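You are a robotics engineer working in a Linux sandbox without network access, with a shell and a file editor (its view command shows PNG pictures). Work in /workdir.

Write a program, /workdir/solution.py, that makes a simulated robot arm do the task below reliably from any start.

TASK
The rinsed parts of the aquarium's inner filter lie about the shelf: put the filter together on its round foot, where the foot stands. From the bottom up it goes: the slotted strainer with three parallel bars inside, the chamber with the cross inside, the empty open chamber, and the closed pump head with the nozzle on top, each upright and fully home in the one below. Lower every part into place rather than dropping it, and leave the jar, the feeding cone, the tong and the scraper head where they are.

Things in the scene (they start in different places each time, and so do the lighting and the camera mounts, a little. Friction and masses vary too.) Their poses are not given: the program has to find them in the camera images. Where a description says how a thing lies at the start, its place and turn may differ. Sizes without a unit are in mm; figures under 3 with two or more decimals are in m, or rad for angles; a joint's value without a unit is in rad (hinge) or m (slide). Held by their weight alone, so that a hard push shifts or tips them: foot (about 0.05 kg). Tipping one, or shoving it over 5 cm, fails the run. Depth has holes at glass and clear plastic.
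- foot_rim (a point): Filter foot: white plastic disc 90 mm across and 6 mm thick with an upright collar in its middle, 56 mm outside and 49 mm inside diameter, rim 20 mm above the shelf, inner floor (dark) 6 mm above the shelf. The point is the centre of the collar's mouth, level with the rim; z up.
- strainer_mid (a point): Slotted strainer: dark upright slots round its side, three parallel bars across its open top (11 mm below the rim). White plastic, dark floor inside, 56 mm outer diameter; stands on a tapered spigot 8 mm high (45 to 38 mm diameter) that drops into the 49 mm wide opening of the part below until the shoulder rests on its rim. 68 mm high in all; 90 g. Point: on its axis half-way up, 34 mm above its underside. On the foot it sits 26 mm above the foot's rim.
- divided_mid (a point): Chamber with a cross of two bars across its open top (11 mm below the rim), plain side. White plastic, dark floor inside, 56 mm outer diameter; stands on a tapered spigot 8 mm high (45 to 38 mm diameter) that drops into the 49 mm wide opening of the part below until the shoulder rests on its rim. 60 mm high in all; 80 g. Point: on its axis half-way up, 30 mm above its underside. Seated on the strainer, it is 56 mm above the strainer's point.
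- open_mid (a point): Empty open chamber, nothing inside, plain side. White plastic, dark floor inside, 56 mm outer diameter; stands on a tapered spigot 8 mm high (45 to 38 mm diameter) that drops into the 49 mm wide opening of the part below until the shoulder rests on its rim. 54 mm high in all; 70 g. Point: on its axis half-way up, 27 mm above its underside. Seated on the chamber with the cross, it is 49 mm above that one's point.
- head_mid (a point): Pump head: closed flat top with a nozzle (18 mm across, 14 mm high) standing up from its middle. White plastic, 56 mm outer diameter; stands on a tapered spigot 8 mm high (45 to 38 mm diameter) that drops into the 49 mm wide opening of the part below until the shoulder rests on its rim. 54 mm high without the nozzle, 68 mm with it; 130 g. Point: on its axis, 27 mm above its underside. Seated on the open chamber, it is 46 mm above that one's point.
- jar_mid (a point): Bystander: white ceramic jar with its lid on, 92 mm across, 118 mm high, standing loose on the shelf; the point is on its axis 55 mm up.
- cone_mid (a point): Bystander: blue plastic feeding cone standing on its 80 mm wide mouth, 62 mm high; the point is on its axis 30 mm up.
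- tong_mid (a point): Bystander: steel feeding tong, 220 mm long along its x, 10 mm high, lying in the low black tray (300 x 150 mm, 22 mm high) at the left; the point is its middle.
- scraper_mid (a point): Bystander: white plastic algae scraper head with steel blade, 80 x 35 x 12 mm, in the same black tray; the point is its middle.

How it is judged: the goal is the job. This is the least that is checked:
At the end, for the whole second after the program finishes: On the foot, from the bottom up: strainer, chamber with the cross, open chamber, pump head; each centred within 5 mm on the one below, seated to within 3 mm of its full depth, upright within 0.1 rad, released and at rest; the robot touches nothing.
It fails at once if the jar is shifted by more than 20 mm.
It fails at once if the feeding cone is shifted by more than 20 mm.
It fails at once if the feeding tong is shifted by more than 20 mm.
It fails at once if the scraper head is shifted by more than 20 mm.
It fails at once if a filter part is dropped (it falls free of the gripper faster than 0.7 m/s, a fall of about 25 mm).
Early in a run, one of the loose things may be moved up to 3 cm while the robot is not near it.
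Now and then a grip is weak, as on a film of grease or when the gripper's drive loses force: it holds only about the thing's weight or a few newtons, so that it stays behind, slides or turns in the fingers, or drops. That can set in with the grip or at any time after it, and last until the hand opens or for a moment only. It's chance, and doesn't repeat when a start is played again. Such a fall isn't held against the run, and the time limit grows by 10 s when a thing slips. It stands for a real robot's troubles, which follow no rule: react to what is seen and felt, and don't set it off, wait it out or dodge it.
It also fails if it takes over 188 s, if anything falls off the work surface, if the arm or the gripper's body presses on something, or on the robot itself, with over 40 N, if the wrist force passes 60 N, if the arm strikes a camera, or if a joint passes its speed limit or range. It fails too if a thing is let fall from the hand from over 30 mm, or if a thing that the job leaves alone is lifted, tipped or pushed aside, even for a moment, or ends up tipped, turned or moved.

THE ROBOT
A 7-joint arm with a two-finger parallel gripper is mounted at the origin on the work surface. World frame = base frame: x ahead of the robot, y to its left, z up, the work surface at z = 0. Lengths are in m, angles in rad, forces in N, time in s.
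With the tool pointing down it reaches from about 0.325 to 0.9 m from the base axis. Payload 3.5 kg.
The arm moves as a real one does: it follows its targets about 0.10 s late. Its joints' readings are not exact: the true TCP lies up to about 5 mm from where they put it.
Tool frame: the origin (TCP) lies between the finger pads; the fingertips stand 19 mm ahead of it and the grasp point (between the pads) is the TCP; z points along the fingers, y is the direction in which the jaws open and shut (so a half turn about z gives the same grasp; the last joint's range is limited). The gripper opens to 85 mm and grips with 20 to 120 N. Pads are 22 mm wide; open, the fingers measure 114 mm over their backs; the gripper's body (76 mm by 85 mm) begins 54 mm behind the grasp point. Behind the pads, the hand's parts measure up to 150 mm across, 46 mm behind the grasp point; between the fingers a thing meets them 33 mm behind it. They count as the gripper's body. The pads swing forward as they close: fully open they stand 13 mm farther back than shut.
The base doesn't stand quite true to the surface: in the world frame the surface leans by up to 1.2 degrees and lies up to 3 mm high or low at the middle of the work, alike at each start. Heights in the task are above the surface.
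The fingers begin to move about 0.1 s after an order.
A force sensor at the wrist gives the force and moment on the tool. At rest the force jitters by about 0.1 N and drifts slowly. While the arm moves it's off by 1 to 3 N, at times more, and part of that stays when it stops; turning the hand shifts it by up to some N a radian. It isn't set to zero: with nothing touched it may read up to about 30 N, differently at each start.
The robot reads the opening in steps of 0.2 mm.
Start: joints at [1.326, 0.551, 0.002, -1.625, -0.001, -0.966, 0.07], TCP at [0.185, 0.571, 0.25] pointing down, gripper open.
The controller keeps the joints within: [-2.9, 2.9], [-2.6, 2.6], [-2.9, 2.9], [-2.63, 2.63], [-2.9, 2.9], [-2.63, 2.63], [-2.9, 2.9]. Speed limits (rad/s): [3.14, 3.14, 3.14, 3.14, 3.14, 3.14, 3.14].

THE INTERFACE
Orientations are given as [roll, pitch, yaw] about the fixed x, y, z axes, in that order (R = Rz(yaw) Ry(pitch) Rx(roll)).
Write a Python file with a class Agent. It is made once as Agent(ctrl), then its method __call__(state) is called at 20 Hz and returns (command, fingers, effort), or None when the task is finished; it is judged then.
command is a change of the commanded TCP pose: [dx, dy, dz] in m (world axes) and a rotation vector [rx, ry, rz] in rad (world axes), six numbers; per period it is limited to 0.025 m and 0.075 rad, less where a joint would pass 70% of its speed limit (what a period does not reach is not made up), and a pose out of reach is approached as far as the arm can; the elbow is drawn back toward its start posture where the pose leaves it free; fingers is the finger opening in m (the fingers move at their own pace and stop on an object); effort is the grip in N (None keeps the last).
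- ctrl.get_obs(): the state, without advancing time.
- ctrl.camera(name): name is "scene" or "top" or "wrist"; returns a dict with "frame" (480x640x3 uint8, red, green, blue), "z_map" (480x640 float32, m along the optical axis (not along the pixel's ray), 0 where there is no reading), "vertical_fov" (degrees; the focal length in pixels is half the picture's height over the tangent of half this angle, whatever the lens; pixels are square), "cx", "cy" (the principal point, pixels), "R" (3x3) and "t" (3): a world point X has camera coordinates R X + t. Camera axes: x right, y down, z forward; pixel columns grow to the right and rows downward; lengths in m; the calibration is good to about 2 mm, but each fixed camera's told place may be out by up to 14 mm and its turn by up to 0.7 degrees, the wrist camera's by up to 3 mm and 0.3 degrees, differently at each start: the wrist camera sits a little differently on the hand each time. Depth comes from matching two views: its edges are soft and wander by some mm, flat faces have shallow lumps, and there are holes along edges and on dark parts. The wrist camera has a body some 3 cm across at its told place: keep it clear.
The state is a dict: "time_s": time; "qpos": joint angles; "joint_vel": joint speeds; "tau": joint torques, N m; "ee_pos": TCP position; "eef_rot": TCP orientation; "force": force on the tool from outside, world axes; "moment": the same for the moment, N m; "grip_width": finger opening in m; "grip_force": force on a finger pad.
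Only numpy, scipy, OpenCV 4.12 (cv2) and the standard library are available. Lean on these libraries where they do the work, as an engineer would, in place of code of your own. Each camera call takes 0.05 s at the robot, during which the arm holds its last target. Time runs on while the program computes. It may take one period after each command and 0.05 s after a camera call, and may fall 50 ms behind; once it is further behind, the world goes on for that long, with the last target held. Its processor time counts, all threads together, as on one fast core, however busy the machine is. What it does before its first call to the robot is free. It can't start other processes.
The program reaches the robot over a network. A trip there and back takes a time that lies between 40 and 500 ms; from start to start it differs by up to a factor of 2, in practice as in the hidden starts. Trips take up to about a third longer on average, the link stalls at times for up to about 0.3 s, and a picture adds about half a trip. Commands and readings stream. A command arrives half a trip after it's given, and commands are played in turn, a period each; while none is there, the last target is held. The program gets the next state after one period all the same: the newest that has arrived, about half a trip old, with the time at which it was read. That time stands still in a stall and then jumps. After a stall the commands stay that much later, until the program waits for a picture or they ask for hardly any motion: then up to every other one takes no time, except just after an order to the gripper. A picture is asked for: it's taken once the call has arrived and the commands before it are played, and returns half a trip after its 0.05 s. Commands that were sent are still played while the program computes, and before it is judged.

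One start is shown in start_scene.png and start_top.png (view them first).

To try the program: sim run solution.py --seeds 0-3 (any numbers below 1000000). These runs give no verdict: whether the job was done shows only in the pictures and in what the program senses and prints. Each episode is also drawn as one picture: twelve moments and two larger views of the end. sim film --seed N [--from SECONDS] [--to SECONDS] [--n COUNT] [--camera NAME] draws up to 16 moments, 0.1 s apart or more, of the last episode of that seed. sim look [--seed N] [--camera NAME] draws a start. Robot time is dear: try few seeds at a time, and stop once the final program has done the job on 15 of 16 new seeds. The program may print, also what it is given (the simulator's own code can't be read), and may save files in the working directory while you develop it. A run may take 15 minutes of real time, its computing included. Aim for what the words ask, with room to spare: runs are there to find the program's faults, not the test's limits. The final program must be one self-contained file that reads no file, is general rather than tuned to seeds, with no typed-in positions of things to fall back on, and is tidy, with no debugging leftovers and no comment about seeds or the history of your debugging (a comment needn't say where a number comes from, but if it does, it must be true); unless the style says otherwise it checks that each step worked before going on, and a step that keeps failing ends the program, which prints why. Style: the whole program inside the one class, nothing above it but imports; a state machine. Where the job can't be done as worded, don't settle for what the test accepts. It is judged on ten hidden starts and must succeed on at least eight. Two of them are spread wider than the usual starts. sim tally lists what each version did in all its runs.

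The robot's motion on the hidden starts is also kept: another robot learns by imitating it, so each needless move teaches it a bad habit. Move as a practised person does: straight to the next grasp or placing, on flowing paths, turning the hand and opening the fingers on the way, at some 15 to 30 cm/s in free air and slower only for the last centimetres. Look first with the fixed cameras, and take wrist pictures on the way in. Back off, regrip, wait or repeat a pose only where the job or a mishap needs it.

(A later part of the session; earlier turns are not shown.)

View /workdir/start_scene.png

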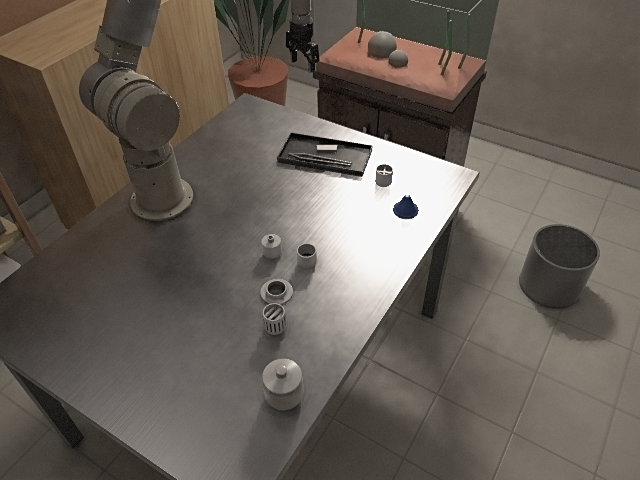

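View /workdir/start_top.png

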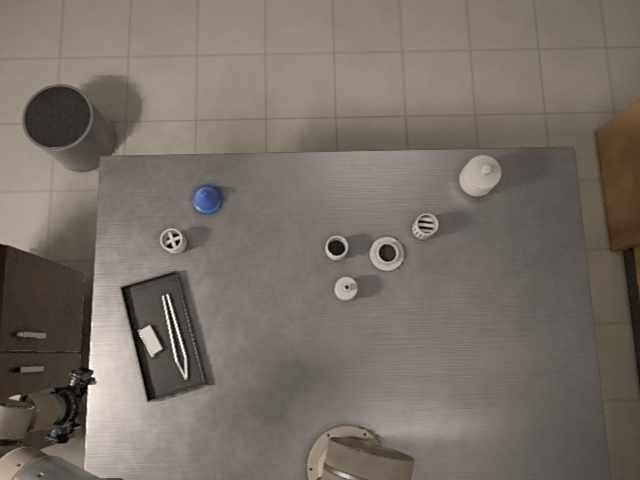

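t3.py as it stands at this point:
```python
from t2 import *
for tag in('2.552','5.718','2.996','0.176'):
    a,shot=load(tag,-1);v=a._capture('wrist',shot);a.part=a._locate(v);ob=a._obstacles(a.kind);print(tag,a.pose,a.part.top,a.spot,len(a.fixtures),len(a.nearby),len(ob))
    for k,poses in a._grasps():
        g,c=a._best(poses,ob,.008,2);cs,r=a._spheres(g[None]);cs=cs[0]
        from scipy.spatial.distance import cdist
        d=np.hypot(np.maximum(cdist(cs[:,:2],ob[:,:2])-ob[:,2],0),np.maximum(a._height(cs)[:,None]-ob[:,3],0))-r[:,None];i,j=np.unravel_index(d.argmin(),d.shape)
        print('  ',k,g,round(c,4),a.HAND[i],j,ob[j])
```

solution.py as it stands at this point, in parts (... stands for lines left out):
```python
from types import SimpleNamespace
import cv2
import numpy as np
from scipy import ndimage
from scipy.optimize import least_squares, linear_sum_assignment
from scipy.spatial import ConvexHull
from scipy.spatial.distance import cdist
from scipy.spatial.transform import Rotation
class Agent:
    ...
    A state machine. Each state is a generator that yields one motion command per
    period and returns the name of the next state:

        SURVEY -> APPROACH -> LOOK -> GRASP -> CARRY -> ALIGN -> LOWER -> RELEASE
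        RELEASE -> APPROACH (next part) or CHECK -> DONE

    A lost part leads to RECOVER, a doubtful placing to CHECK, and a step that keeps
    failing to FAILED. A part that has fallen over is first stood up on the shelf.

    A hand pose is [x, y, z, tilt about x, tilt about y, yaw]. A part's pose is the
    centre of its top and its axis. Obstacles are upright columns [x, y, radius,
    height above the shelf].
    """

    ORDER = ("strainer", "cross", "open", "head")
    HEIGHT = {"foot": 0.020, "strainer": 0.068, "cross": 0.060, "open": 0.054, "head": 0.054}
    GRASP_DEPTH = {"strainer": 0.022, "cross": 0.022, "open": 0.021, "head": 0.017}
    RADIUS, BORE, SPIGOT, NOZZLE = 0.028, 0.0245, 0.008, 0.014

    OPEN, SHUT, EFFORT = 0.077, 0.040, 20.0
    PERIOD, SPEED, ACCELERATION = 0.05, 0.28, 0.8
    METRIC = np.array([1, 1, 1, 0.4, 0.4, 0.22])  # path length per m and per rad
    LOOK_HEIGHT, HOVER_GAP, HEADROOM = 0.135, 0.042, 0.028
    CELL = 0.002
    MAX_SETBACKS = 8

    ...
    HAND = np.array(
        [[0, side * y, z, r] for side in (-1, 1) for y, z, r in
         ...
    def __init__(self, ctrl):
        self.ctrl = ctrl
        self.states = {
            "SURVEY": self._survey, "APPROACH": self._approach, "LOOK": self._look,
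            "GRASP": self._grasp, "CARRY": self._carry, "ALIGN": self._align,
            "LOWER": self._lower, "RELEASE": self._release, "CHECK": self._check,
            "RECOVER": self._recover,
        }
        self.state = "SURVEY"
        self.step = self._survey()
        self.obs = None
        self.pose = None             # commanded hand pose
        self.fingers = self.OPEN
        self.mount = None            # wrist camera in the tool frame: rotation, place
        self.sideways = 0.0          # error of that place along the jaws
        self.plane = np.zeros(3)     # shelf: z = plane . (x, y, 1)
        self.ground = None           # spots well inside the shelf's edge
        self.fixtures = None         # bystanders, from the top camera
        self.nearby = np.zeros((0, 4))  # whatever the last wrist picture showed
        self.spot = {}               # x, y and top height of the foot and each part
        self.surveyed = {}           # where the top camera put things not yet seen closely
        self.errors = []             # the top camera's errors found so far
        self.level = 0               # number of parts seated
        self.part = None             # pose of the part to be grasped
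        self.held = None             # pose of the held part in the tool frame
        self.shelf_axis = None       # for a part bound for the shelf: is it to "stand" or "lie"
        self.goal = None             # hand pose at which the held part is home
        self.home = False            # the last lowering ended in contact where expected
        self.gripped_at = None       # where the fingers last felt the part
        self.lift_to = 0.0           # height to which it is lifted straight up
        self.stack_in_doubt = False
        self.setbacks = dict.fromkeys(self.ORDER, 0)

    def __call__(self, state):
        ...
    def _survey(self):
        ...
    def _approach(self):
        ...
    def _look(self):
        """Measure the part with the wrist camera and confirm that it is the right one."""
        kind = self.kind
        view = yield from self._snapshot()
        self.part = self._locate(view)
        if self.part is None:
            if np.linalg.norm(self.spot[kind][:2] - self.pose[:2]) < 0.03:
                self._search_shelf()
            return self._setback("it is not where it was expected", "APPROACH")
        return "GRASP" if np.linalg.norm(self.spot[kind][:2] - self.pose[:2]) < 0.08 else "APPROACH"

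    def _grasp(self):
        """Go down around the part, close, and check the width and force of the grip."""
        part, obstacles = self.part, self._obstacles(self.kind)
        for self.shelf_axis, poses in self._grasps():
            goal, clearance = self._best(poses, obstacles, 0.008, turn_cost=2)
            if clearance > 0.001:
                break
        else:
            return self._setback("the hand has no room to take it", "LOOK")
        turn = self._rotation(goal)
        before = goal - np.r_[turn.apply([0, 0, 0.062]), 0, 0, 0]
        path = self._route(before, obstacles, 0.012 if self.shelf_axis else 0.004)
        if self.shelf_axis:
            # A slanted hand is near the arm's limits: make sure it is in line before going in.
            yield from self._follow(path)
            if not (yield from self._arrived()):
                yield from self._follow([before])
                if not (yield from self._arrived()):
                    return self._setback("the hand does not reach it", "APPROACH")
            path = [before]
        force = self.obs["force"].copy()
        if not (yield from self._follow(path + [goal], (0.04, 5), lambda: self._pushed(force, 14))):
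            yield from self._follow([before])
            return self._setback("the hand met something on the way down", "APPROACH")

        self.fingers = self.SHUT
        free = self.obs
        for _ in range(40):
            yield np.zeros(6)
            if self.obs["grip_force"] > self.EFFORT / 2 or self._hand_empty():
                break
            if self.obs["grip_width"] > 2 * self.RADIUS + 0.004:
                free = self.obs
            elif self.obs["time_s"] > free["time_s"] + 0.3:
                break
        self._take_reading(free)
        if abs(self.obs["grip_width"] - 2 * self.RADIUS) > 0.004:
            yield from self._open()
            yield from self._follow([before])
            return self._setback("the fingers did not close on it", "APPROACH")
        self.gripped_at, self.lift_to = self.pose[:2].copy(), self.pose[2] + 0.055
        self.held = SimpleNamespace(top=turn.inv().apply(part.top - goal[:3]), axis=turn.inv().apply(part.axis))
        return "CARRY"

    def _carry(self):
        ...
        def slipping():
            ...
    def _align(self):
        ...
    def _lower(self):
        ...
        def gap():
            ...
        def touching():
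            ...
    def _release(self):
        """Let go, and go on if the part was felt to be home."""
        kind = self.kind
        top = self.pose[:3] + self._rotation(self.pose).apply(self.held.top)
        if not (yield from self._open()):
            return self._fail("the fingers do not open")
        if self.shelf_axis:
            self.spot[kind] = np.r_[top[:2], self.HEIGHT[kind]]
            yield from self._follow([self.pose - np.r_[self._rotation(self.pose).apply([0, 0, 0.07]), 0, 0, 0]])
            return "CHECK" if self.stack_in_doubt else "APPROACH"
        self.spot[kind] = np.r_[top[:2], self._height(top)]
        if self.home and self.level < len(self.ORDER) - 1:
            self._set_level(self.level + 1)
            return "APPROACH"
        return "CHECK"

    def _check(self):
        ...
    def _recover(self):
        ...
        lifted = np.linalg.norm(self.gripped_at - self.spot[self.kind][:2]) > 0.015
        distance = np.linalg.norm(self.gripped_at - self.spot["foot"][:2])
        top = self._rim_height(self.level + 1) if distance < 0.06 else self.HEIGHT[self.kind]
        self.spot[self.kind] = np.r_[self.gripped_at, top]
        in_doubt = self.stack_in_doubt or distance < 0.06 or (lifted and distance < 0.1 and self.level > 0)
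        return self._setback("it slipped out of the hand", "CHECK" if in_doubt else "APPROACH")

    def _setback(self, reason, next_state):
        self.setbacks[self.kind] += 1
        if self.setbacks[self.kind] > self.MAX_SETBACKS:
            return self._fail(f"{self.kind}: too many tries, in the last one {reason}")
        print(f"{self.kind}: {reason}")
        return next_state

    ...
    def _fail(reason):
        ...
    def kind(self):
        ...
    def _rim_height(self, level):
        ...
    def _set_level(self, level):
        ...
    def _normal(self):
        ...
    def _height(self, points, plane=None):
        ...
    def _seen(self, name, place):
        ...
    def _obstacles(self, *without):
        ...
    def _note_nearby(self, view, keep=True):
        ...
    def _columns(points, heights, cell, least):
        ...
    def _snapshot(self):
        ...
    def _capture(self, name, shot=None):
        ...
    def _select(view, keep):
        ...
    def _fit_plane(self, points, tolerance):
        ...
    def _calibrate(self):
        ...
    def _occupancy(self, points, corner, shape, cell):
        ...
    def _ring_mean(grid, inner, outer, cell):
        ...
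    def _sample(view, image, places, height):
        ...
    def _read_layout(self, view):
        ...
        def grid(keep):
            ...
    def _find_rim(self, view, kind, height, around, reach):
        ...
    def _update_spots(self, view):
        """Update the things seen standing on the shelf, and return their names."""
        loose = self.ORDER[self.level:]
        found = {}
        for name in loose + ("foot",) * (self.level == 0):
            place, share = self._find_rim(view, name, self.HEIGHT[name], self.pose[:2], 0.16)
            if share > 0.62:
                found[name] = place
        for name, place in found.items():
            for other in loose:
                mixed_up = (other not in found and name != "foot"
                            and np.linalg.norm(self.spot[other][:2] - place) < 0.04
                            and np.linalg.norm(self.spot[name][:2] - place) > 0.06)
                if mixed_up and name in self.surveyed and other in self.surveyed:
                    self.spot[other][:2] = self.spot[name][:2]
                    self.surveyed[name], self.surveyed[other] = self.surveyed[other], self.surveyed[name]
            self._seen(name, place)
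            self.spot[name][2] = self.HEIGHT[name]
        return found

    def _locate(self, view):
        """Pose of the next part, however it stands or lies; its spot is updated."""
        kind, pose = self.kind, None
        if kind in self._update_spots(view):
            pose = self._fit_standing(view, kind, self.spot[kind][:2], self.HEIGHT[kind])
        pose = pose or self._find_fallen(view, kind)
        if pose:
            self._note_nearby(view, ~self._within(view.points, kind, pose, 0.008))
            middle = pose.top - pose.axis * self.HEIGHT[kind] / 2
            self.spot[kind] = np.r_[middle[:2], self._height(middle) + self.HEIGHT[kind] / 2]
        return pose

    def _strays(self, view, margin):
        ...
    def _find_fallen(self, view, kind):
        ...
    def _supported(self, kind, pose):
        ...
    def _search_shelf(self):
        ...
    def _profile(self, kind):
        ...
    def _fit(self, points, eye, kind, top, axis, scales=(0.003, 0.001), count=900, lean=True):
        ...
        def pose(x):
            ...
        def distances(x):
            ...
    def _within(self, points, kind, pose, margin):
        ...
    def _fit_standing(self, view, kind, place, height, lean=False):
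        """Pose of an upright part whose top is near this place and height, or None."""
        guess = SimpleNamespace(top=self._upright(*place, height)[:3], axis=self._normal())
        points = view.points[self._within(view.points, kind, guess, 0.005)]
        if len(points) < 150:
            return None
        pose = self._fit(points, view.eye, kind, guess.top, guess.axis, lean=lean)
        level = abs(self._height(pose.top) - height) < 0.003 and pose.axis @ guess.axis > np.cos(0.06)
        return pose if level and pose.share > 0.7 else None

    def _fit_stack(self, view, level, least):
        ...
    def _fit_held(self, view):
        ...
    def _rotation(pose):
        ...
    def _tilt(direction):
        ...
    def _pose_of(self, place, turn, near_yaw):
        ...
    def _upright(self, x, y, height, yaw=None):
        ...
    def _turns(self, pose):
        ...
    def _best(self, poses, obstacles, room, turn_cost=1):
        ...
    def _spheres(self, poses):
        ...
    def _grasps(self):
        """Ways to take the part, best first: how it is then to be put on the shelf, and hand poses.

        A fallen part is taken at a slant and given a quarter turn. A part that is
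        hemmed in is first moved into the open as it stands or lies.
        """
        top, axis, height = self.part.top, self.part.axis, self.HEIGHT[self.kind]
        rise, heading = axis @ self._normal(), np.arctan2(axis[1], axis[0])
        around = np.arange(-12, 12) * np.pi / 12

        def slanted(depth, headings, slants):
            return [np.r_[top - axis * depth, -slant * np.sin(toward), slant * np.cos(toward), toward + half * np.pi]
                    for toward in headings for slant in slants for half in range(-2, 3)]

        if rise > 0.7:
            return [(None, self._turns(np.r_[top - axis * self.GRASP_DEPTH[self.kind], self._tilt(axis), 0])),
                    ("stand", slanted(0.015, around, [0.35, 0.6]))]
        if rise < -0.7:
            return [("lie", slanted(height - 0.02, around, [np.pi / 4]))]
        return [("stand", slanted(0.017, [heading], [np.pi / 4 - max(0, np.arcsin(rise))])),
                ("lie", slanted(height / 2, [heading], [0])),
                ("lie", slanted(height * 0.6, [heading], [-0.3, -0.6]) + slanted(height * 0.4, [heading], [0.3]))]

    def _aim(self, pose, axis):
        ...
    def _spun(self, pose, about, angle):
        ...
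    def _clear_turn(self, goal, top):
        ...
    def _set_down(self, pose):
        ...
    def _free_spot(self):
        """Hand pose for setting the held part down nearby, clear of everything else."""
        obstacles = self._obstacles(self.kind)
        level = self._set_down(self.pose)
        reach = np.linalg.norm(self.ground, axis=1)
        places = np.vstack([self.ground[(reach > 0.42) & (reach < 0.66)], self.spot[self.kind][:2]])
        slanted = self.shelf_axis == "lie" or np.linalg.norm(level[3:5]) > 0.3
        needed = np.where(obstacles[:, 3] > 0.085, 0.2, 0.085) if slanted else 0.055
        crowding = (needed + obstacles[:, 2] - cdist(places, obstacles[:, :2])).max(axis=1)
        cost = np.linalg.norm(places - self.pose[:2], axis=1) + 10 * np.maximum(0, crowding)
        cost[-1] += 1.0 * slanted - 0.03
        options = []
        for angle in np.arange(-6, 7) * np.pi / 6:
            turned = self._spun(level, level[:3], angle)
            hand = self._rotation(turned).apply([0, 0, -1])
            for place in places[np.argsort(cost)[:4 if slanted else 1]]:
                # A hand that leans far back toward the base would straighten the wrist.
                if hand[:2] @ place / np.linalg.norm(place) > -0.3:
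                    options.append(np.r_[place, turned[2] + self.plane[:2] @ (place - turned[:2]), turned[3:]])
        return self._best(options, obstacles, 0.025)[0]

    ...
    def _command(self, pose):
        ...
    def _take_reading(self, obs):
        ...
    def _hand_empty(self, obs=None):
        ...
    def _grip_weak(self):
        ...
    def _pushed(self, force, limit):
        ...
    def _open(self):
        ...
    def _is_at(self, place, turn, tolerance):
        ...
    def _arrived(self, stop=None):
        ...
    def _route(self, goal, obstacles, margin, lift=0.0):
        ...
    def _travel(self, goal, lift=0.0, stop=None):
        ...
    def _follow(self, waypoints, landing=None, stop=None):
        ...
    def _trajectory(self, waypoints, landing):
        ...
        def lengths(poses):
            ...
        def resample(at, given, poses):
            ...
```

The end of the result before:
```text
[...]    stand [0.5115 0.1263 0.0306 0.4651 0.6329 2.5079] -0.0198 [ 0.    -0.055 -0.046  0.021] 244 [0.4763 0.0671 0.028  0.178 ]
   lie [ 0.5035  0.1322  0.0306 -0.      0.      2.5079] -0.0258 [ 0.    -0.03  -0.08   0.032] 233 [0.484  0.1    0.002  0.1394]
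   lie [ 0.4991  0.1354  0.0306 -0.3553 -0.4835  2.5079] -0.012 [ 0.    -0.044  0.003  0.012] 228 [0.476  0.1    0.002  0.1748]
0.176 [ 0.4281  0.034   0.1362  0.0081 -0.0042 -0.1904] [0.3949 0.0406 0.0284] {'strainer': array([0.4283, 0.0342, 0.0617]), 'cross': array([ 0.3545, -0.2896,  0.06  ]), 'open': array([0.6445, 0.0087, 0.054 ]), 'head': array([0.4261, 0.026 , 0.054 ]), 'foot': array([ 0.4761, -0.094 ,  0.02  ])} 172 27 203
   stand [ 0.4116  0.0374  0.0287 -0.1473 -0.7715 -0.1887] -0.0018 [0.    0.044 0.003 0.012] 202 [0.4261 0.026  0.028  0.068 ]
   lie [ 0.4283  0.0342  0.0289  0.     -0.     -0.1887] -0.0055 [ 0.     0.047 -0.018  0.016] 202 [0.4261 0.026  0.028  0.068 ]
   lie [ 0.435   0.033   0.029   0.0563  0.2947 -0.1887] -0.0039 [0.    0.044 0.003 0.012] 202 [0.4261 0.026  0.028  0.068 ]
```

```bash
cd /workdir; python3 - <<'E'
s=open('solution.py').read()
def rep(a,b,n=1):
    global s
    assert s.count(a)==n,(s.count(a),a)
    s=s.replace(a,b)
def block(start,end,new):
    global s
    i=s.index(start);j=s.index(end,i);s=s[:i]+new+s[j:]
rep('''and return their names."""''','''and return their poses."""''')
rep('''            if share > 0.62:
                found[name] = place
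        for name, place in found.items():
''','''            pose = share > 0.6 and self._fit_standing(view, name, place, self.HEIGHT[name])
            if pose:
                found[name] = pose
        for name, pose in found.items():
            place = pose.top[:2]
''')
rep('''        kind, pose = self.kind, None
        if kind in self._update_spots(view):
            pose = self._fit_standing(view, kind, self.spot[kind][:2], self.HEIGHT[kind])
        pose = pose or self._find_fallen(view, kind)
''','''        kind = self.kind
        pose = self._update_spots(view).get(kind) or self._find_fallen(view, kind)
''')
rep("return pose if level and pose.share > 0.7 else None","return pose if level and pose.share > (0.7 if height > self.HEIGHT[kind] else 0.8) else None")
rep('''            return self._setback("the hand has no room to take it", "LOOK")''','''            return self._setback("the hand has no room to take it", "DRAG")''')
rep('''"RECOVER": self._recover,''','''"RECOVER": self._recover, "DRAG": self._drag,''')
rep('''is first stood up on the shelf.
''','''is first stood up on the shelf,
    after a DRAG into the open if it lies where the fingers cannot get around it.
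''')
rep('''    def _setback(''','''    def _drag(self):
        """Straddle a lying part end to end with the open hand and slide it into the open."""
        kind, axis, up = self.kind, self.part.axis, self._normal()
        if abs(axis @ up) > 0.3:
            return "APPROACH"
        middle = self.part.top - axis * (self.HEIGHT[kind] - self.NOZZLE * (kind == "head")) / 2
        along = axis - up * (axis @ up)
        across, obstacles = np.cross(up, along), self._obstacles(kind)
        yaw = np.arctan2(across[1], across[0])
        start, clearance = self._best([np.r_[middle + 0.006 * up, self._tilt(up + lean * across), yaw + half * np.pi]
                                       for lean in (0, -0.3, 0.3) for half in range(-2, 3)], obstacles, 0.008)

        def room(shift):
            lane = middle[:2] + np.outer([0.5, 1, 1.4], shift[:2])
            on_shelf = cdist(lane, self.ground).min(axis=1).max() < 0.05
            return (cdist(lane, obstacles[:, :2]) - obstacles[:, 2]).min() * on_shelf

        shift = max(0.08 * along, -0.08 * along, key=room)
        if clearance < 0 or room(shift) < self.RADIUS - 0.003:
            return "APPROACH"
        self.fingers = self.WIDE
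        back, end = np.r_[self._rotation(start).apply([0, 0, -0.062]), 0, 0, 0], start + np.r_[shift, 0, 0, 0]
        force = self.obs["force"].copy()
        for path in (self._route(start + back, obstacles, 0.012) + [start], [end]):
            if not (yield from self._follow(path, (0.04, 2), lambda: self._pushed(force, 14))):
                break
        self.spot[kind][:2] = self.pose[:2]
        self.nearby = np.zeros((0, 4))
        yield from self._follow([self.pose + back])
        return "APPROACH"

    def _setback(''')
rep("OPEN, SHUT, EFFORT = 0.077, 0.040, 20.0","WIDE, OPEN, SHUT, EFFORT = 0.085, 0.077, 0.040, 20.0")
block('''        return [("stand", slanted(0.017''',"    def _aim(",'''        ways = [("lie", slanted(height / 2, [heading], [0])),
                ("lie", slanted(height * 0.6, [heading], [-0.3, -0.6]) + slanted(height * 0.4, [heading], [0.3]))]
        reach = np.linalg.norm(top[:2])
        outward = axis[:2] @ top[:2] / reach
        if outward > -0.45 and reach + 0.25 * outward < 0.88:
            ways.insert(0, ("stand", slanted(0.017, [heading], [np.pi / 4 - max(0, np.arcsin(rise))])))
        return ways

''')
rep('''        hemmed in is first moved''','''        hemmed in, or lies so that the arm cannot slant that way, is first moved''')
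rep(''' is first moved into the open as it stands or lies.''',''' is first moved
        into the open as it stands or lies.''')
rep('''            hand = self._rotation(turned).apply([0, 0, -1])
            for place''','''            leaning = self._rotation(turned).apply([[0, 0, -1], self.held.axis])[:, :2]
            for place''')
rep('''                # A hand that leans far back toward the base would straighten the wrist.
                if hand[:2] @ place / np.linalg.norm(place) > -0.3:''','''                # Leaning far back toward the base, now or in the next grasp, strains the wrist.
                if min(leaning @ place) / np.linalg.norm(place) > -0.3:''')
rep("(reach > 0.42) & (reach < 0.66)","(reach > 0.44) & (reach < 0.62)")
open('solution.py','w').write(s)
E
python3 t3.py | grep -v "^   "; cat solution.py devtail.py droptail.py > drop.py
sim run drop.py --seeds 5-8 | grep -v "drawn\|ALIGN (arr\|forces"
```

```text
2.552 [ 0.556  -0.0461  0.1327  0.0092 -0.0053  0.224 ] [ 0.5234 -0.0373  0.0251] {'strainer': array([ 0.5551, -0.0497,  0.0619]), 'cross': array([ 0.4966, -0.0278,  0.06  ]), 'open': array([ 0.4585, -0.1731,  0.054 ]), 'head': array([ 0.548 , -0.0561,  0.054 ]), 'foot': array([ 0.6428, -0.1814,  0.02  ])} 220 86 310
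5.718 [ 0.4984 -0.3265  0.2226  0.0068 -0.0018  0.5535] [ 0.504  -0.3528  0.0276] {'strainer': array([ 0.4221, -0.3247,  0.0797]), 'cross': array([ 0.4217, -0.3255,  0.1316]), 'open': array([ 0.4205, -0.3285,  0.1779]), 'head': array([ 0.4986, -0.3263,  0.055 ]), 'foot': array([ 0.4204, -0.3289,  0.178 ])} 222 71 294
2.996 [ 0.5034  0.1312  0.2257  0.0053 -0.0049  1.473 ] [0.5252 0.1162 0.0305] {'strainer': array([0.477 , 0.0702, 0.0794]), 'cross': array([0.4768, 0.0702, 0.1312]), 'open': array([0.476 , 0.0682, 0.1774]), 'head': array([0.5035, 0.1322, 0.0549]), 'foot': array([0.4763, 0.0671, 0.178 ])} 209 35 245
0.176 [ 0.4281  0.034   0.1362  0.0081 -0.0042 -0.1904] [0.3949 0.0406 0.0284] {'strainer': array([0.4283, 0.0342, 0.0617]), 'cross': array([ 0.3545, -0.2896,  0.06  ]), 'open': array([0.6445, 0.0087, 0.054 ]), 'head': array([0.4261, 0.026 , 0.054 ]), 'foot': array([ 0.4756, -0.093 ,  0.02  ])} 172 27 203
seed 5: stopped at 208.01 s: out of time (208.01 s, 5.82 s of it while the program computed)
  printed:
        look 3.4 strainer (array([549., 273.,  69.]), array([-0.  , -0.01,  1.  ]), np.float64(0.96)) GRASP
      FORCED DROP 6.6583 [ 0.60208172 -0.0399592   0.1316995 ]
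      WEAK 7.0 CARRY 0.0 0.057873
    strainer: it slipped out of the hand
        look 7.9 strainer (array([ 712., -113.,   26.]), array([ 0.93, -0.37, -0.01]), np.float64(0.99)) GRASP
      14.6 strainer held [33.9 -0.3  0.7] [ 1.    -0.006] err [ 0.3 -0.1  0.5] home True -> RELEASE q7 0.3
        look 16.2 strainer (array([643., -83.,  26.]), array([ 0.93, -0.36, -0.01]), np.float64(0.97)) GRASP
      21.7 strainer held [33.5  0.1  0.8] [1.    0.004] err [0.1 0.1 0.5] home True -> RELEASE q7 0.3
        look 23.3 strainer (array([642., -82.,  26.]), array([ 0.93, -0.36, -0.01]), np.float64(0.98)) GRASP
      28.5 strainer held [33.9 -0.   0.5] [1.    0.001] err [-0.1 -0.1  0.7] home True -> RELEASE q7 0.3
        look 30.1 strainer (array([642., -83.,  26.]), array([ 0.93, -0.36, -0.01]), np.float64(0.98)) GRASP
      35.3 strainer held [34.1 -0.1  0.6] [1.    0.002] err [-0.1 -0.1  0.6] home True -> RELEASE q7 0.3
        look 36.9 strainer (array([642., -83.,  26.]), array([ 0.93, -0.36, -0.01]), np.float64(0.98)) GRASP
      42.4 strainer held [34.  -0.1  0.5] [ 1.    -0.001] err [-0.1 -0.2  0.7] home True -> RELEASE q7 0.3
        look 44.1 strainer (array([642., -83.,  26.]), array([ 0.93, -0.35, -0.01]), np.float64(0.98)) GRASP
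      49.1 strainer held [33.4  0.1  0.6] [1.    0.003] err [-0.1 -0.1  0.6] home True -> RELEASE q7 0.3
        look 50.8 strainer (array([642., -83.,  26.]), array([ 0.93, -0.36, -0.01]), np.float64(0.98)) GRASP
      56.2 strainer held [33.9  0.1  0.4] [1.    0.002] err [-0.1 -0.1  0.7] home True -> RELEASE q7 0.3
        look 57.8 strainer (array([642., -83.,  26.]), array([ 0.93, -0.36, -0.01]), np.float64(0.98)) GRASP
      WEAK 60.56 CARRY 7.934125727042556 0.056727
      63.0 strainer held [34.1  0.1  1.8] [1.    0.007] err [-0.  -0.   0.6] home True -> RELEASE q7 0.3
        look 64.6 strainer (array([643., -81.,  26.]), array([ 0.93, -0.36, -0.01]), np.float64(0.98)) GRASP
      69.8 strainer held [33.9 -0.   0.5] [1.    0.001] err [-0.1 -0.1  0.8] home True -> RELEASE q7 0.3
        look 71.4 strainer (array([642., -83.,  26.]), array([ 0.93, -0.36, -0.01]), np.float64(0.98)) GRASP
      76.7 strainer held [33.8  0.   0.7] [1.    0.002] err [-0.  -0.1  0.7] home True -> RELEASE q7 0.3
        look 78.3 strainer (array([642., -83.,  26.]), array([ 0.93, -0.36, -0.01]), np.float64(0.98)) GRASP
      83.5 strainer held [34.  -0.2  0.5] [ 1.    -0.003] err [-0.  -0.1  0.7] home True -> RELEASE q7 0.3
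        look 85.1 strainer (array([642., -83.,  26.]), array([ 0.93, -0.36, -0.01]), np.float64(0.99)) GRASP
      90.5 strainer held [33.7  0.1  0.5] [1.    0.003] err [-0.1 -0.3  0.5] home True -> RELEASE q7 0.3
        look 92.1 strainer (array([642., -83.,  26.]), array([ 0.93, -0.36, -0.01]), np.float64(0.98)) GRASP
      97.6 strainer held [34.  -0.   0.4] [ 1.    -0.001] err [ 0.2 -0.1  0.5] home True -> RELEASE q7 0.3
        look 99.2 strainer (array([642., -83.,  26.]), array([ 0.94, -0.35, -0.01]), np.float64(0.98)) GRASP
      104.8 strainer held [33.5 -0.   0.9] [1.    0.004] err [-0.  -0.1  0.7] home True -> RELEASE q7 0.3
        look 106.4 strainer (array([642., -83.,  26.]), array([ 0.93, -0.36, -0.01]), np.float64(0.98)) GRASP
      111.6 strainer held [33.8 -0.2  0.5] [ 1.    -0.004] err [-0.  -0.1  0.7] home True -> RELEASE q7 0.3
        look 113.2 strainer (array([642., -82.,  26.]), array([ 0.94, -0.35, -0.01]), np.float64(0.98)) GRASP
      118.3 strainer held [33.8  0.   0.5] [1.    0.002] err [-0.  -0.2  0.6] home True -> RELEASE q7 0.3
        look 120.0 strainer (array([642., -83.,  26.]), array([ 0.94, -0.35, -0.01]), np.float64(0.99)) GRASP
      125.1 strainer held [33.6  0.   0.4] [1.    0.004] err [-0.1 -0.1  0.6] home True -> RELEASE q7 0.3
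        look 126.7 strainer (array([642., -82.,  26.]), array([ 0.94, -0.35, -0.01]), np.float64(0.97)) GRASP
      131.8 strainer held [33.9  0.1  0.5] [1.    0.006] err [-0.1 -0.1  0.6] home True -> RELEASE q7 0.3
        look 133.4 strainer (array([642., -82.,  26.]), array([ 0.94, -0.35, -0.01]), np.float64(0.98)) GRASP
      138.5 strainer held [34.1 -0.1  0.4] [1. 0.] err [-0.  -0.1  0.7] home True -> RELEASE q7 0.3
        look 140.1 strainer (array([642., -83.,  26.]), array([ 0.94, -0.35, -0.01]), np.float64(0.98)) GRASP
      145.4 strainer held [33.9 -0.1  0.6] [1. 0.] err [-0.1 -0.1  0.7] home True -> RELEASE q7 0.3
        look 147.0 strainer (array([642., -83.,  26.]), array([ 0.94, -0.35, -0.01]), np.float64(0.98)) GRASP
      152.1 strainer held [33.8 -0.   0.5] [1.    0.001] err [-0.1 -0.   0.7] home True -> RELEASE q7 0.3
        look 153.7 strainer (array([642., -82.,  26.]), array([ 0.94, -0.35, -0.01]), np.float64(0.99)) GRASP
      158.8 strainer held [33.9 -0.   0.5] [1.    0.002] err [-0.1 -0.1  0.7] home True -> RELEASE q7 0.3
        look 160.4 strainer (array([642., -82.,  26.]), array([ 0.94, -0.35, -0.01]), np.float64(0.98)) GRASP
      165.6 strainer held [33.9 -0.1  0.5] [ 1.    -0.003] err [-0.1 -0.1  0.7] home True -> RELEASE q7 0.3
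        look 167.2 strainer (array([642., -82.,  26.]), array([ 0.94, -0.35, -0.01]), np.float64(0.98)) GRASP
      172.6 strainer held [34.  -0.1  0.6] [ 1.    -0.001] err [ 0.2 -0.2  0.6] home True -> RELEASE q7 0.3
        look 174.2 strainer (array([642., -82.,  26.]), array([ 0.94, -0.34, -0.01]), np.float64(0.98)) GRASP
      179.5 strainer held [33.7  0.2  0.7] [1.    0.008] err [-0.   0.1  0.6] home True -> RELEASE q7 0.3
        look 181.1 strainer (array([642., -82.,  26.]), array([ 0.94, -0.35, -0.01]), np.float64(0.98)) GRASP
      187.0 strainer held [34.  -0.1  0.3] [ 1.    -0.002] err [ 0.5 -0.1  0.5] home True -> RELEASE q7 0.3
        look 188.6 strainer (array([643., -82.,  26.]), array([ 0.94, -0.34, -0.01]), np.float64(0.98)) GRASP
      194.1 strainer held [33.6  0.   1. ] [1.    0.001] err [-0.  -0.   0.7] home True -> RELEASE q7 0.3
        look 195.9 strainer (array([642., -82.,  26.]), array([ 0.94, -0.35, -0.01]), np.float64(0.97)) GRASP
      201.6 strainer held [33.8 -0.1  0.1] [ 1.    -0.001] err [ 0.2 -0.2  0.7] home True -> RELEASE q7 0.3
        look 203.2 strainer (array([642., -82.,  26.]), array([ 0.94, -0.34, -0.01]), np.float64(0.98)) GRASP
seed 6: ran (62.08 s, 2.12 s of it while the program computed)
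  printed:
        look 2.9 strainer (array([515., 394.,  73.]), array([-0.  , -0.01,  1.  ]), np.float64(0.95)) GRASP
      FORCED DROP 7.1417 [ 0.42765804 -0.17933294  0.12730149]
      WEAK 7.45 CARRY 0.0 0.058064000000000004
    strainer: it slipped out of the hand
        look 8.2 strainer (array([ 422., -198.,   69.]), array([-0.  , -0.01,  1.  ]), np.float64(0.95)) GRASP
      13.0 strainer held [  1.1   0.1 -19.1] [0.002 0.006] err [-0.2  0.1  1. ] home True -> RELEASE q7 -1.3
        look 15.9 cross (array([432.,  95.,  63.]), array([-0.  , -0.01,  1.  ]), np.float64(0.94)) GRASP
      FORCED DROP 19.1833 [ 0.42457737 -0.221767    0.14716887]
      WEAK 19.64 CARRY 0.0 0.060547000000000004
    cross: it slipped out of the hand
        stack 1 CHECK (array([ 421.8, -325.6]), 'dh', np.float64(0.0), np.float64(0.87), array([-0.   , -0.002]))
    cross: it is not seated on the stack
        look 22.0 cross (array([ 420., -239.,   60.]), array([-0.  , -0.01,  1.  ]), np.float64(0.95)) GRASP
      26.5 cross held [  0.2  -0.  -21.5] [-0.002  0.   ] err [ 0.2 -0.3 -0.1] home True -> RELEASE q7 -1.3
        look 29.9 open (array([639., 194.,  58.]), array([-0.  , -0.01,  1.  ]), np.float64(0.97)) GRASP
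      WEAK 33.68 CARRY 8.359801186670666 0.054435000000000004
    open: the grip weakened
      FORCED DROP 34.7333 [ 0.42504802 -0.31799213  0.20357339]
        stack 2 ALIGN None
    open: the stack under it is not as it should be
      WEAK 35.42 CARRY 0.0 0.050042
    open: it slipped out of the hand
        stack 3 CHECK (array([ 420.4, -327.4]), 'dh', np.float64(0.2), np.float64(0.96), array([-0.   , -0.002]))
        look 38.1 head (array([654., -69.,  56.]), array([-0.  , -0.01,  1.  ]), np.float64(0.96)) GRASP
      FORCED DROP 40.95 [ 0.5055365  -0.23393588  0.23139384]
      WEAK 41.35 CARRY 0.0 0.063412
    head: it slipped out of the hand
        stack 3 CHECK (array([ 420.1, -327.4]), 'dh', np.float64(0.3), np.float64(0.96), array([-0.004,  0.005]))
    head: it is not seated on the stack
    head: it is not where it was expected
        look 44.4 head None APPROACH
        look 48.4 head (array([726., 386.,  50.]), array([0.91, 0.08, 0.41]), np.float64(0.75)) GRASP
    head: the hand has no room to take it
        look 49.7 head (array([722., 391.,  48.]), array([0.82, 0.37, 0.45]), np.float64(0.82)) GRASP
    head: the hand has no room to take it
    head: it is not where it was expected
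        look 50.8 head None APPROACH
    head: it is not where it was expected
        look 55.1 head None APPROACH
        look 59.1 head (array([727., 385.,  48.]), array([0.91, 0.09, 0.42]), np.float64(0.73)) GRASP
    head: the hand has no room to take it
    Stopped: head: too many tries, in the last one it is not where it was expected.
        look 60.0 head None FAILED
    APP0.0 GRA2.9 CAR4.6 REC7.6 APP7.8 GRA8.2 CAR10.1 LOW11.3 REL13.0 APP13.4 GRA15.9 CAR17.6 CHE19.8 APP20.9 GRA22.0 CAR23.6 LOW24.8 REL26.5 APP26.9 GRA29.9 CAR31.6 REC33.9 CAR34.2 CHE35.7 APP36.1 GRA38.1 CAR39.6 CHE41.7 APP42.6 FAI60.0
    tag 5.718 FAILED
seed 7: ran (82.53 s, 1.73 s of it while the program computed)
  printed:
        look 5.3 strainer (array([ 505., -374.,   66.]), array([-0., -0.,  1.]), np.float64(0.93)) GRASP
      WEAK 7.31 CARRY 10.565572902560234 0.054435000000000004
    strainer: it slipped out of the hand
        look 8.2 strainer (array([ 507., -373.,   66.]), array([-0., -0.,  1.]), np.float64(0.95)) GRASP
      FORCED DROP 11.3667 [ 0.47001203 -0.07023966  0.11404209]
      WEAK 12.07 CARRY 0.0 0.060165
    strainer: it slipped out of the hand
        look 13.6 strainer (array([463., -62.,  69.]), array([-0.  , -0.01,  1.  ]), np.float64(0.96)) GRASP
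      18.4 strainer held [ -0.4  -0.1 -21.5] [-0.004 -0.003] err [-0.4  0.4 -0.5] home True -> RELEASE q7 -0.5
        look 20.9 cross (array([ 609., -215.,   60.]), array([-0.  , -0.01,  1.  ]), np.float64(0.93)) GRASP
      FORCED DROP 23.7583 [ 0.52027767 -0.02779231  0.14850481]
      WEAK 24.12 CARRY 0.0 0.060738
    cross: it slipped out of the hand
        stack 1 CHECK (array([475. ,  68.2]), 'dh', np.float64(0.0), np.float64(0.9), array([-0.008, -0.004]))
    cross: it is not seated on the stack
        look 27.1 cross (array([516.,   2.,  61.]), array([-0.  , -0.01,  1.  ]), np.float64(0.94)) GRASP
      31.8 cross held [  0.3   0.  -21.8] [0.006 0.002] err [-0.1  0.  -0.2] home True -> RELEASE q7 0.5
        look 33.9 open (array([588., 244.,  58.]), array([-0.  , -0.01,  1.  ]), np.float64(0.97)) GRASP
      FORCED DROP 36.675 [0.52143176 0.14028397 0.19782476]
      WEAK 37.02 CARRY 0.0 0.059401
    open: it slipped out of the hand
        stack 2 CHECK (array([474.3,  66. ]), 'dh', np.float64(-0.1), np.float64(0.94), array([-0.004, -0.005]))
    open: it is not seated on the stack
        look 39.3 open (array([525., 140.,  57.]), array([-0.  , -0.01,  1.  ]), np.float64(0.97)) GRASP
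      44.5 open held [ -0.2  -0.  -20.8] [0.002 0.003] err [-0.2 -0.4 -0.2] home True -> RELEASE q7 -0.2
        look 47.2 head (array([440., 321.,  58.]), array([-0.  , -0.01,  1.  ]), np.float64(0.97)) GRASP
      FORCED DROP 50.1333 [0.45711792 0.19259905 0.21876324]
      WEAK 50.48 CARRY 0.0 0.058637
    head: it slipped out of the hand
        stack 3 CHECK (array([474. ,  64.8]), 'dh', np.float64(0.1), np.float64(0.95), array([-0.004,  0.004]))
    head: it is not seated on the stack
        look 53.1 head (array([341., 149.,  30.]), array([-1.  , -0.1 , -0.01]), np.float64(0.98)) GRASP
      60.8 head held [-26.8   0.1   0.5] [-1.  0.] err [ 0.  -0.1 -0.2] home True -> RELEASE q7 1.3
        look 62.7 head (array([374., 313.,  31.]), array([-0.58,  0.82,  0.01]), np.float64(0.99)) GRASP
      71.9 head held [-13.    0.   -9.5] [-0.7   -0.001] err [-0.  -0.4 -0.2] home True -> RELEASE q7 0.6
        look 74.5 head (array([387., 292.,  58.]), array([-0.  , -0.01,  1.  ]), np.float64(0.97)) GRASP
      79.7 head held [ -0.3  -0.  -15.9] [-0.    -0.001] err [-0.1 -0.1 -0.3] home True -> RELEASE q7 0.6
        stack 4 CHECK (array([473.6,  65. ]), 'dh', np.float64(-0.1), np.float64(0.95), array([0.002, 0.001]))
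    The filter is assembled.
    APP0.0 GRA5.3 CAR7.1 REC7.7 APP7.8 GRA8.2 CAR10.0 APP12.3 GRA13.6 CAR15.3 LOW16.5 REL18.4 APP18.8 GRA20.9 CAR22.6 CHE24.4 APP25.3 GRA27.1 CAR28.8 LOW30.0 REL31.8 APP32.1 GRA33.9 CAR35.7 CHE37.3 APP38.1 GRA39.3 CAR41.2 LOW42.6 REL44.5 APP45.0 GRA47.2 CAR49.1 CHE51.0 APP51.5 GRA53.1 CAR56.6 LOW58.2 REL60.8 APP62.0 GRA62.7 CAR66.4 LOW69.3 REL71.9 APP72.9 GRA74.5 CAR76.2 LOW78.0 REL79.7 CHE80.0 DON80.7
    tag 2.996 DONE
seed 8: stopped at 208.01 s: out of time (208.01 s, 5.36 s of it while the program computed)
  printed:
        look 2.8 strainer (array([488., 364.,  72.]), array([-0.  , -0.01,  1.  ]), np.float64(0.94)) GRASP
      FORCED DROP 6.0417 [0.48306907 0.05593915 0.1144402 ]
      WEAK 6.34 CARRY 0.0 0.060929000000000004
    strainer: it slipped out of the hand
        look 7.1 strainer (array([394.,  39.,  29.]), array([-0.99,  0.12, -0.01]), np.float64(0.98)) GRASP
      14.1 strainer held [-35.2   0.6   0.3] [-1.     0.016] err [-0.1 -0.1  0.1] home True -> RELEASE q7 0.9
        look 15.6 strainer (array([436.,  83.,  29.]), array([-0.41,  0.91, -0.  ]), np.float64(0.98)) GRASP
      24.4 strainer held [-13.9  -0.   -8.2] [-0.64  -0.005] err [-0.1 -0.3 -0.3] home True -> RELEASE q7 0.7
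        look 26.8 strainer (array([448.,  76.,  69.]), array([-0.  , -0.01,  1.  ]), np.float64(0.96)) GRASP
      31.5 strainer held [ -0.8  -0.  -21.2] [-0.003  0.002] err [-0.3  0.3 -0.4] home True -> RELEASE q7 0.9
        look 33.5 cross (array([ 359., -292.,   58.]), array([-0.  , -0.01,  1.  ]), np.float64(0.95)) GRASP
      FORCED DROP 35.9917 [ 0.42603909 -0.17863205  0.14656429]
      WEAK 36.29 CARRY 0.0 0.060356
    cross: it slipped out of the hand
        stack 1 CHECK (array([476.4, -93.8]), 'dh', np.float64(-0.0), np.float64(0.89), array([-0.001,  0.002]))
    cross: it is not seated on the stack
        look 38.8 cross (array([ 540., -186.,   27.]), array([ 0.95, -0.31, -0.01]), np.float64(0.98)) GRASP
      45.1 cross held [28.5  0.1  1.4] [1.    0.005] err [-0.6 -0.1 -0.6] home True -> RELEASE q7 -0.0
        look 46.6 cross (array([ 519., -232.,   27.]), array([ 0.94, -0.34, -0.01]), np.float64(0.99)) GRASP
      51.6 cross held [31.  -0.1 -0. ] [ 1.    -0.001] err [ 0.1 -0.3 -0.3] home True -> RELEASE q7 -0.1
        look 53.1 cross (array([ 520., -241.,   26.]), array([ 0.94, -0.33, -0.01]), np.float64(0.99)) GRASP
      58.3 cross held [29.8  0.1  0.7] [1.    0.003] err [-0.1  0.2 -0.3] home True -> RELEASE q7 -0.1
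        look 59.9 cross (array([ 518., -241.,   26.]), array([ 0.94, -0.34, -0.01]), np.float64(0.98)) GRASP
      64.8 cross held [30.2 -0.1  0.7] [ 1. -0.] err [-0.1  0.1 -0.3] home True -> RELEASE q7 -0.1
        look 66.3 cross (array([ 519., -241.,   26.]), array([ 0.94, -0.34, -0.01]), np.float64(0.99)) GRASP
      71.2 cross held [29.9 -0.1  0.7] [ 1.    -0.003] err [-0.1  0.1 -0.3] home True -> RELEASE q7 -0.1
        look 72.8 cross (array([ 518., -241.,   27.]), array([ 0.94, -0.34, -0.01]), np.float64(0.98)) GRASP
      77.7 cross held [30.1  0.1  0.7] [1.    0.004] err [-0.1  0.1 -0.3] home True -> RELEASE q7 -0.1
        look 79.2 cross (array([ 519., -241.,   26.]), array([ 0.94, -0.34, -0.01]), np.float64(0.99)) GRASP
      84.3 cross held [30.  -0.1  0.7] [ 1.    -0.001] err [-0.1  0.1 -0.3] home True -> RELEASE q7 -0.1
        look 85.8 cross (array([ 518., -241.,   26.]), array([ 0.94, -0.34, -0.01]), np.float64(0.99)) GRASP
      91.0 cross held [30.  -0.1  0.7] [ 1.    -0.002] err [-0.   0.1 -0.3] home True -> RELEASE q7 -0.1
        look 92.5 cross (array([ 519., -241.,   26.]), array([ 0.94, -0.34, -0.01]), np.float64(0.99)) GRASP
      97.5 cross held [30.  -0.   0.6] [ 1.    -0.001] err [-0.1  0.1 -0.3] home True -> RELEASE q7 -0.1
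        look 99.0 cross (array([ 518., -241.,   27.]), array([ 0.94, -0.34, -0.01]), np.float64(0.99)) GRASP
      104.0 cross held [30.2  0.1  0.7] [1.    0.002] err [-0.   0.1 -0.3] home True -> RELEASE q7 -0.1
        look 105.5 cross (array([ 519., -241.,   27.]), array([ 0.94, -0.34, -0.01]), np.float64(0.98)) GRASP
      110.4 cross held [29.9 -0.1  0.7] [1. 0.] err [-0.   0.1 -0.3] home True -> RELEASE q7 -0.1
        look 111.9 cross (array([ 519., -241.,   27.]), array([ 0.94, -0.35, -0.01]), np.float64(0.99)) GRASP
      117.3 cross held [29.8 -0.2  0.8] [ 1.    -0.004] err [-0.1  0.1 -0.2] home True -> RELEASE q7 -0.1
        look 118.8 cross (array([ 519., -241.,   27.]), array([ 0.94, -0.35, -0.01]), np.float64(0.99)) GRASP
      123.9 cross held [29.8 -0.1  0.8] [ 1.    -0.005] err [-0.   0.  -0.3] home True -> RELEASE q7 -0.1
        look 125.4 cross (array([ 518., -241.,   26.]), array([ 0.94, -0.34, -0.01]), np.float64(0.99)) GRASP
      130.3 cross held [30.1  0.2  0.7] [1.    0.005] err [-0.1  0.1 -0.3] home True -> RELEASE q7 -0.1
        look 131.8 cross (array([ 519., -241.,   27.]), array([ 0.94, -0.35, -0.01]), np.float64(0.98)) GRASP
      136.9 cross held [30.  -0.1  0.7] [ 1. -0.] err [ 0.   0.  -0.3] home True -> RELEASE q7 -0.1
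        look 138.4 cross (array([ 519., -241.,   27.]), array([ 0.94, -0.34, -0.01]), np.float64(0.98)) GRASP
      143.8 cross held [29.9  0.1  0.8] [1.    0.002] err [-0.1  0.1 -0.3] home True -> RELEASE q7 -0.1
        look 145.3 cross (array([ 519., -241.,   27.]), array([ 0.94, -0.34, -0.01]), np.float64(0.99)) GRASP
      150.2 cross held [29.8  0.   0.7] [1.    0.001] err [-0.1  0.1 -0.3] home True -> RELEASE q7 -0.1
        look 151.7 cross (array([ 518., -241.,   27.]), array([ 0.94, -0.35, -0.01]), np.float64(0.98)) GRASP
      156.6 cross held [30.1 -0.2  0.8] [ 1.    -0.002] err [-0.   0.  -0.3] home True -> RELEASE q7 -0.1
        look 158.1 cross (array([ 519., -241.,   26.]), array([ 0.94, -0.35, -0.01]), np.float64(0.98)) GRASP
      163.1 cross held [29.7 -0.1  0.7] [ 1.    -0.004] err [-0.1  0.1 -0.3] home True -> RELEASE q7 -0.1
        look 164.6 cross (array([ 518., -241.,   27.]), array([ 0.94, -0.35, -0.01]), np.float64(0.98)) GRASP
      169.6 cross held [30.   0.1  0.6] [1.    0.005] err [-0.2  0.1 -0.3] home True -> RELEASE q7 -0.1
        look 171.1 cross (array([ 518., -241.,   26.]), array([ 0.94, -0.35, -0.01]), np.float64(0.99)) GRASP
      176.1 cross held [29.9 -0.1  0.6] [ 1.    -0.002] err [-0.1  0.1 -0.3] home True -> RELEASE q7 -0.1
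        look 177.5 cross (array([ 518., -241.,   27.]), array([ 0.94, -0.35, -0.01]), np.float64(0.99)) GRASP
      182.6 cross held [29.9 -0.1  0.7] [ 1.    -0.002] err [-0.1  0.1 -0.3] home True -> RELEASE q7 -0.1
        look 184.1 cross (array([ 518., -241.,   27.]), array([ 0.94, -0.35, -0.01]), np.float64(0.98)) GRASP
      189.0 cross held [30.3 -0.1  0.7] [ 1.    -0.002] err [-0.1  0.1 -0.3] home True -> RELEASE q7 -0.1
        look 190.5 cross (array([ 519., -241.,   27.]), array([ 0.94, -0.35, -0.01]), np.float64(0.99)) GRASP
      195.5 cross held [30.  -0.   0.7] [ 1.    -0.001] err [-0.1  0.1 -0.3] home True -> RELEASE q7 -0.1
        look 197.0 cross (array([ 518., -241.,   27.]), array([ 0.93, -0.36, -0.01]), np.float64(0.99)) GRASP
      202.1 cross held [30.1 -0.1  0.7] [ 1.    -0.002] err [-0.2  0.1 -0.1] home True -> RELEASE q7 -0.1
        look 203.7 cross (array([ 519., -241.,   27.]), array([ 0.94, -0.35, -0.01]), np.float64(0.99)) GRASP
4 run
```

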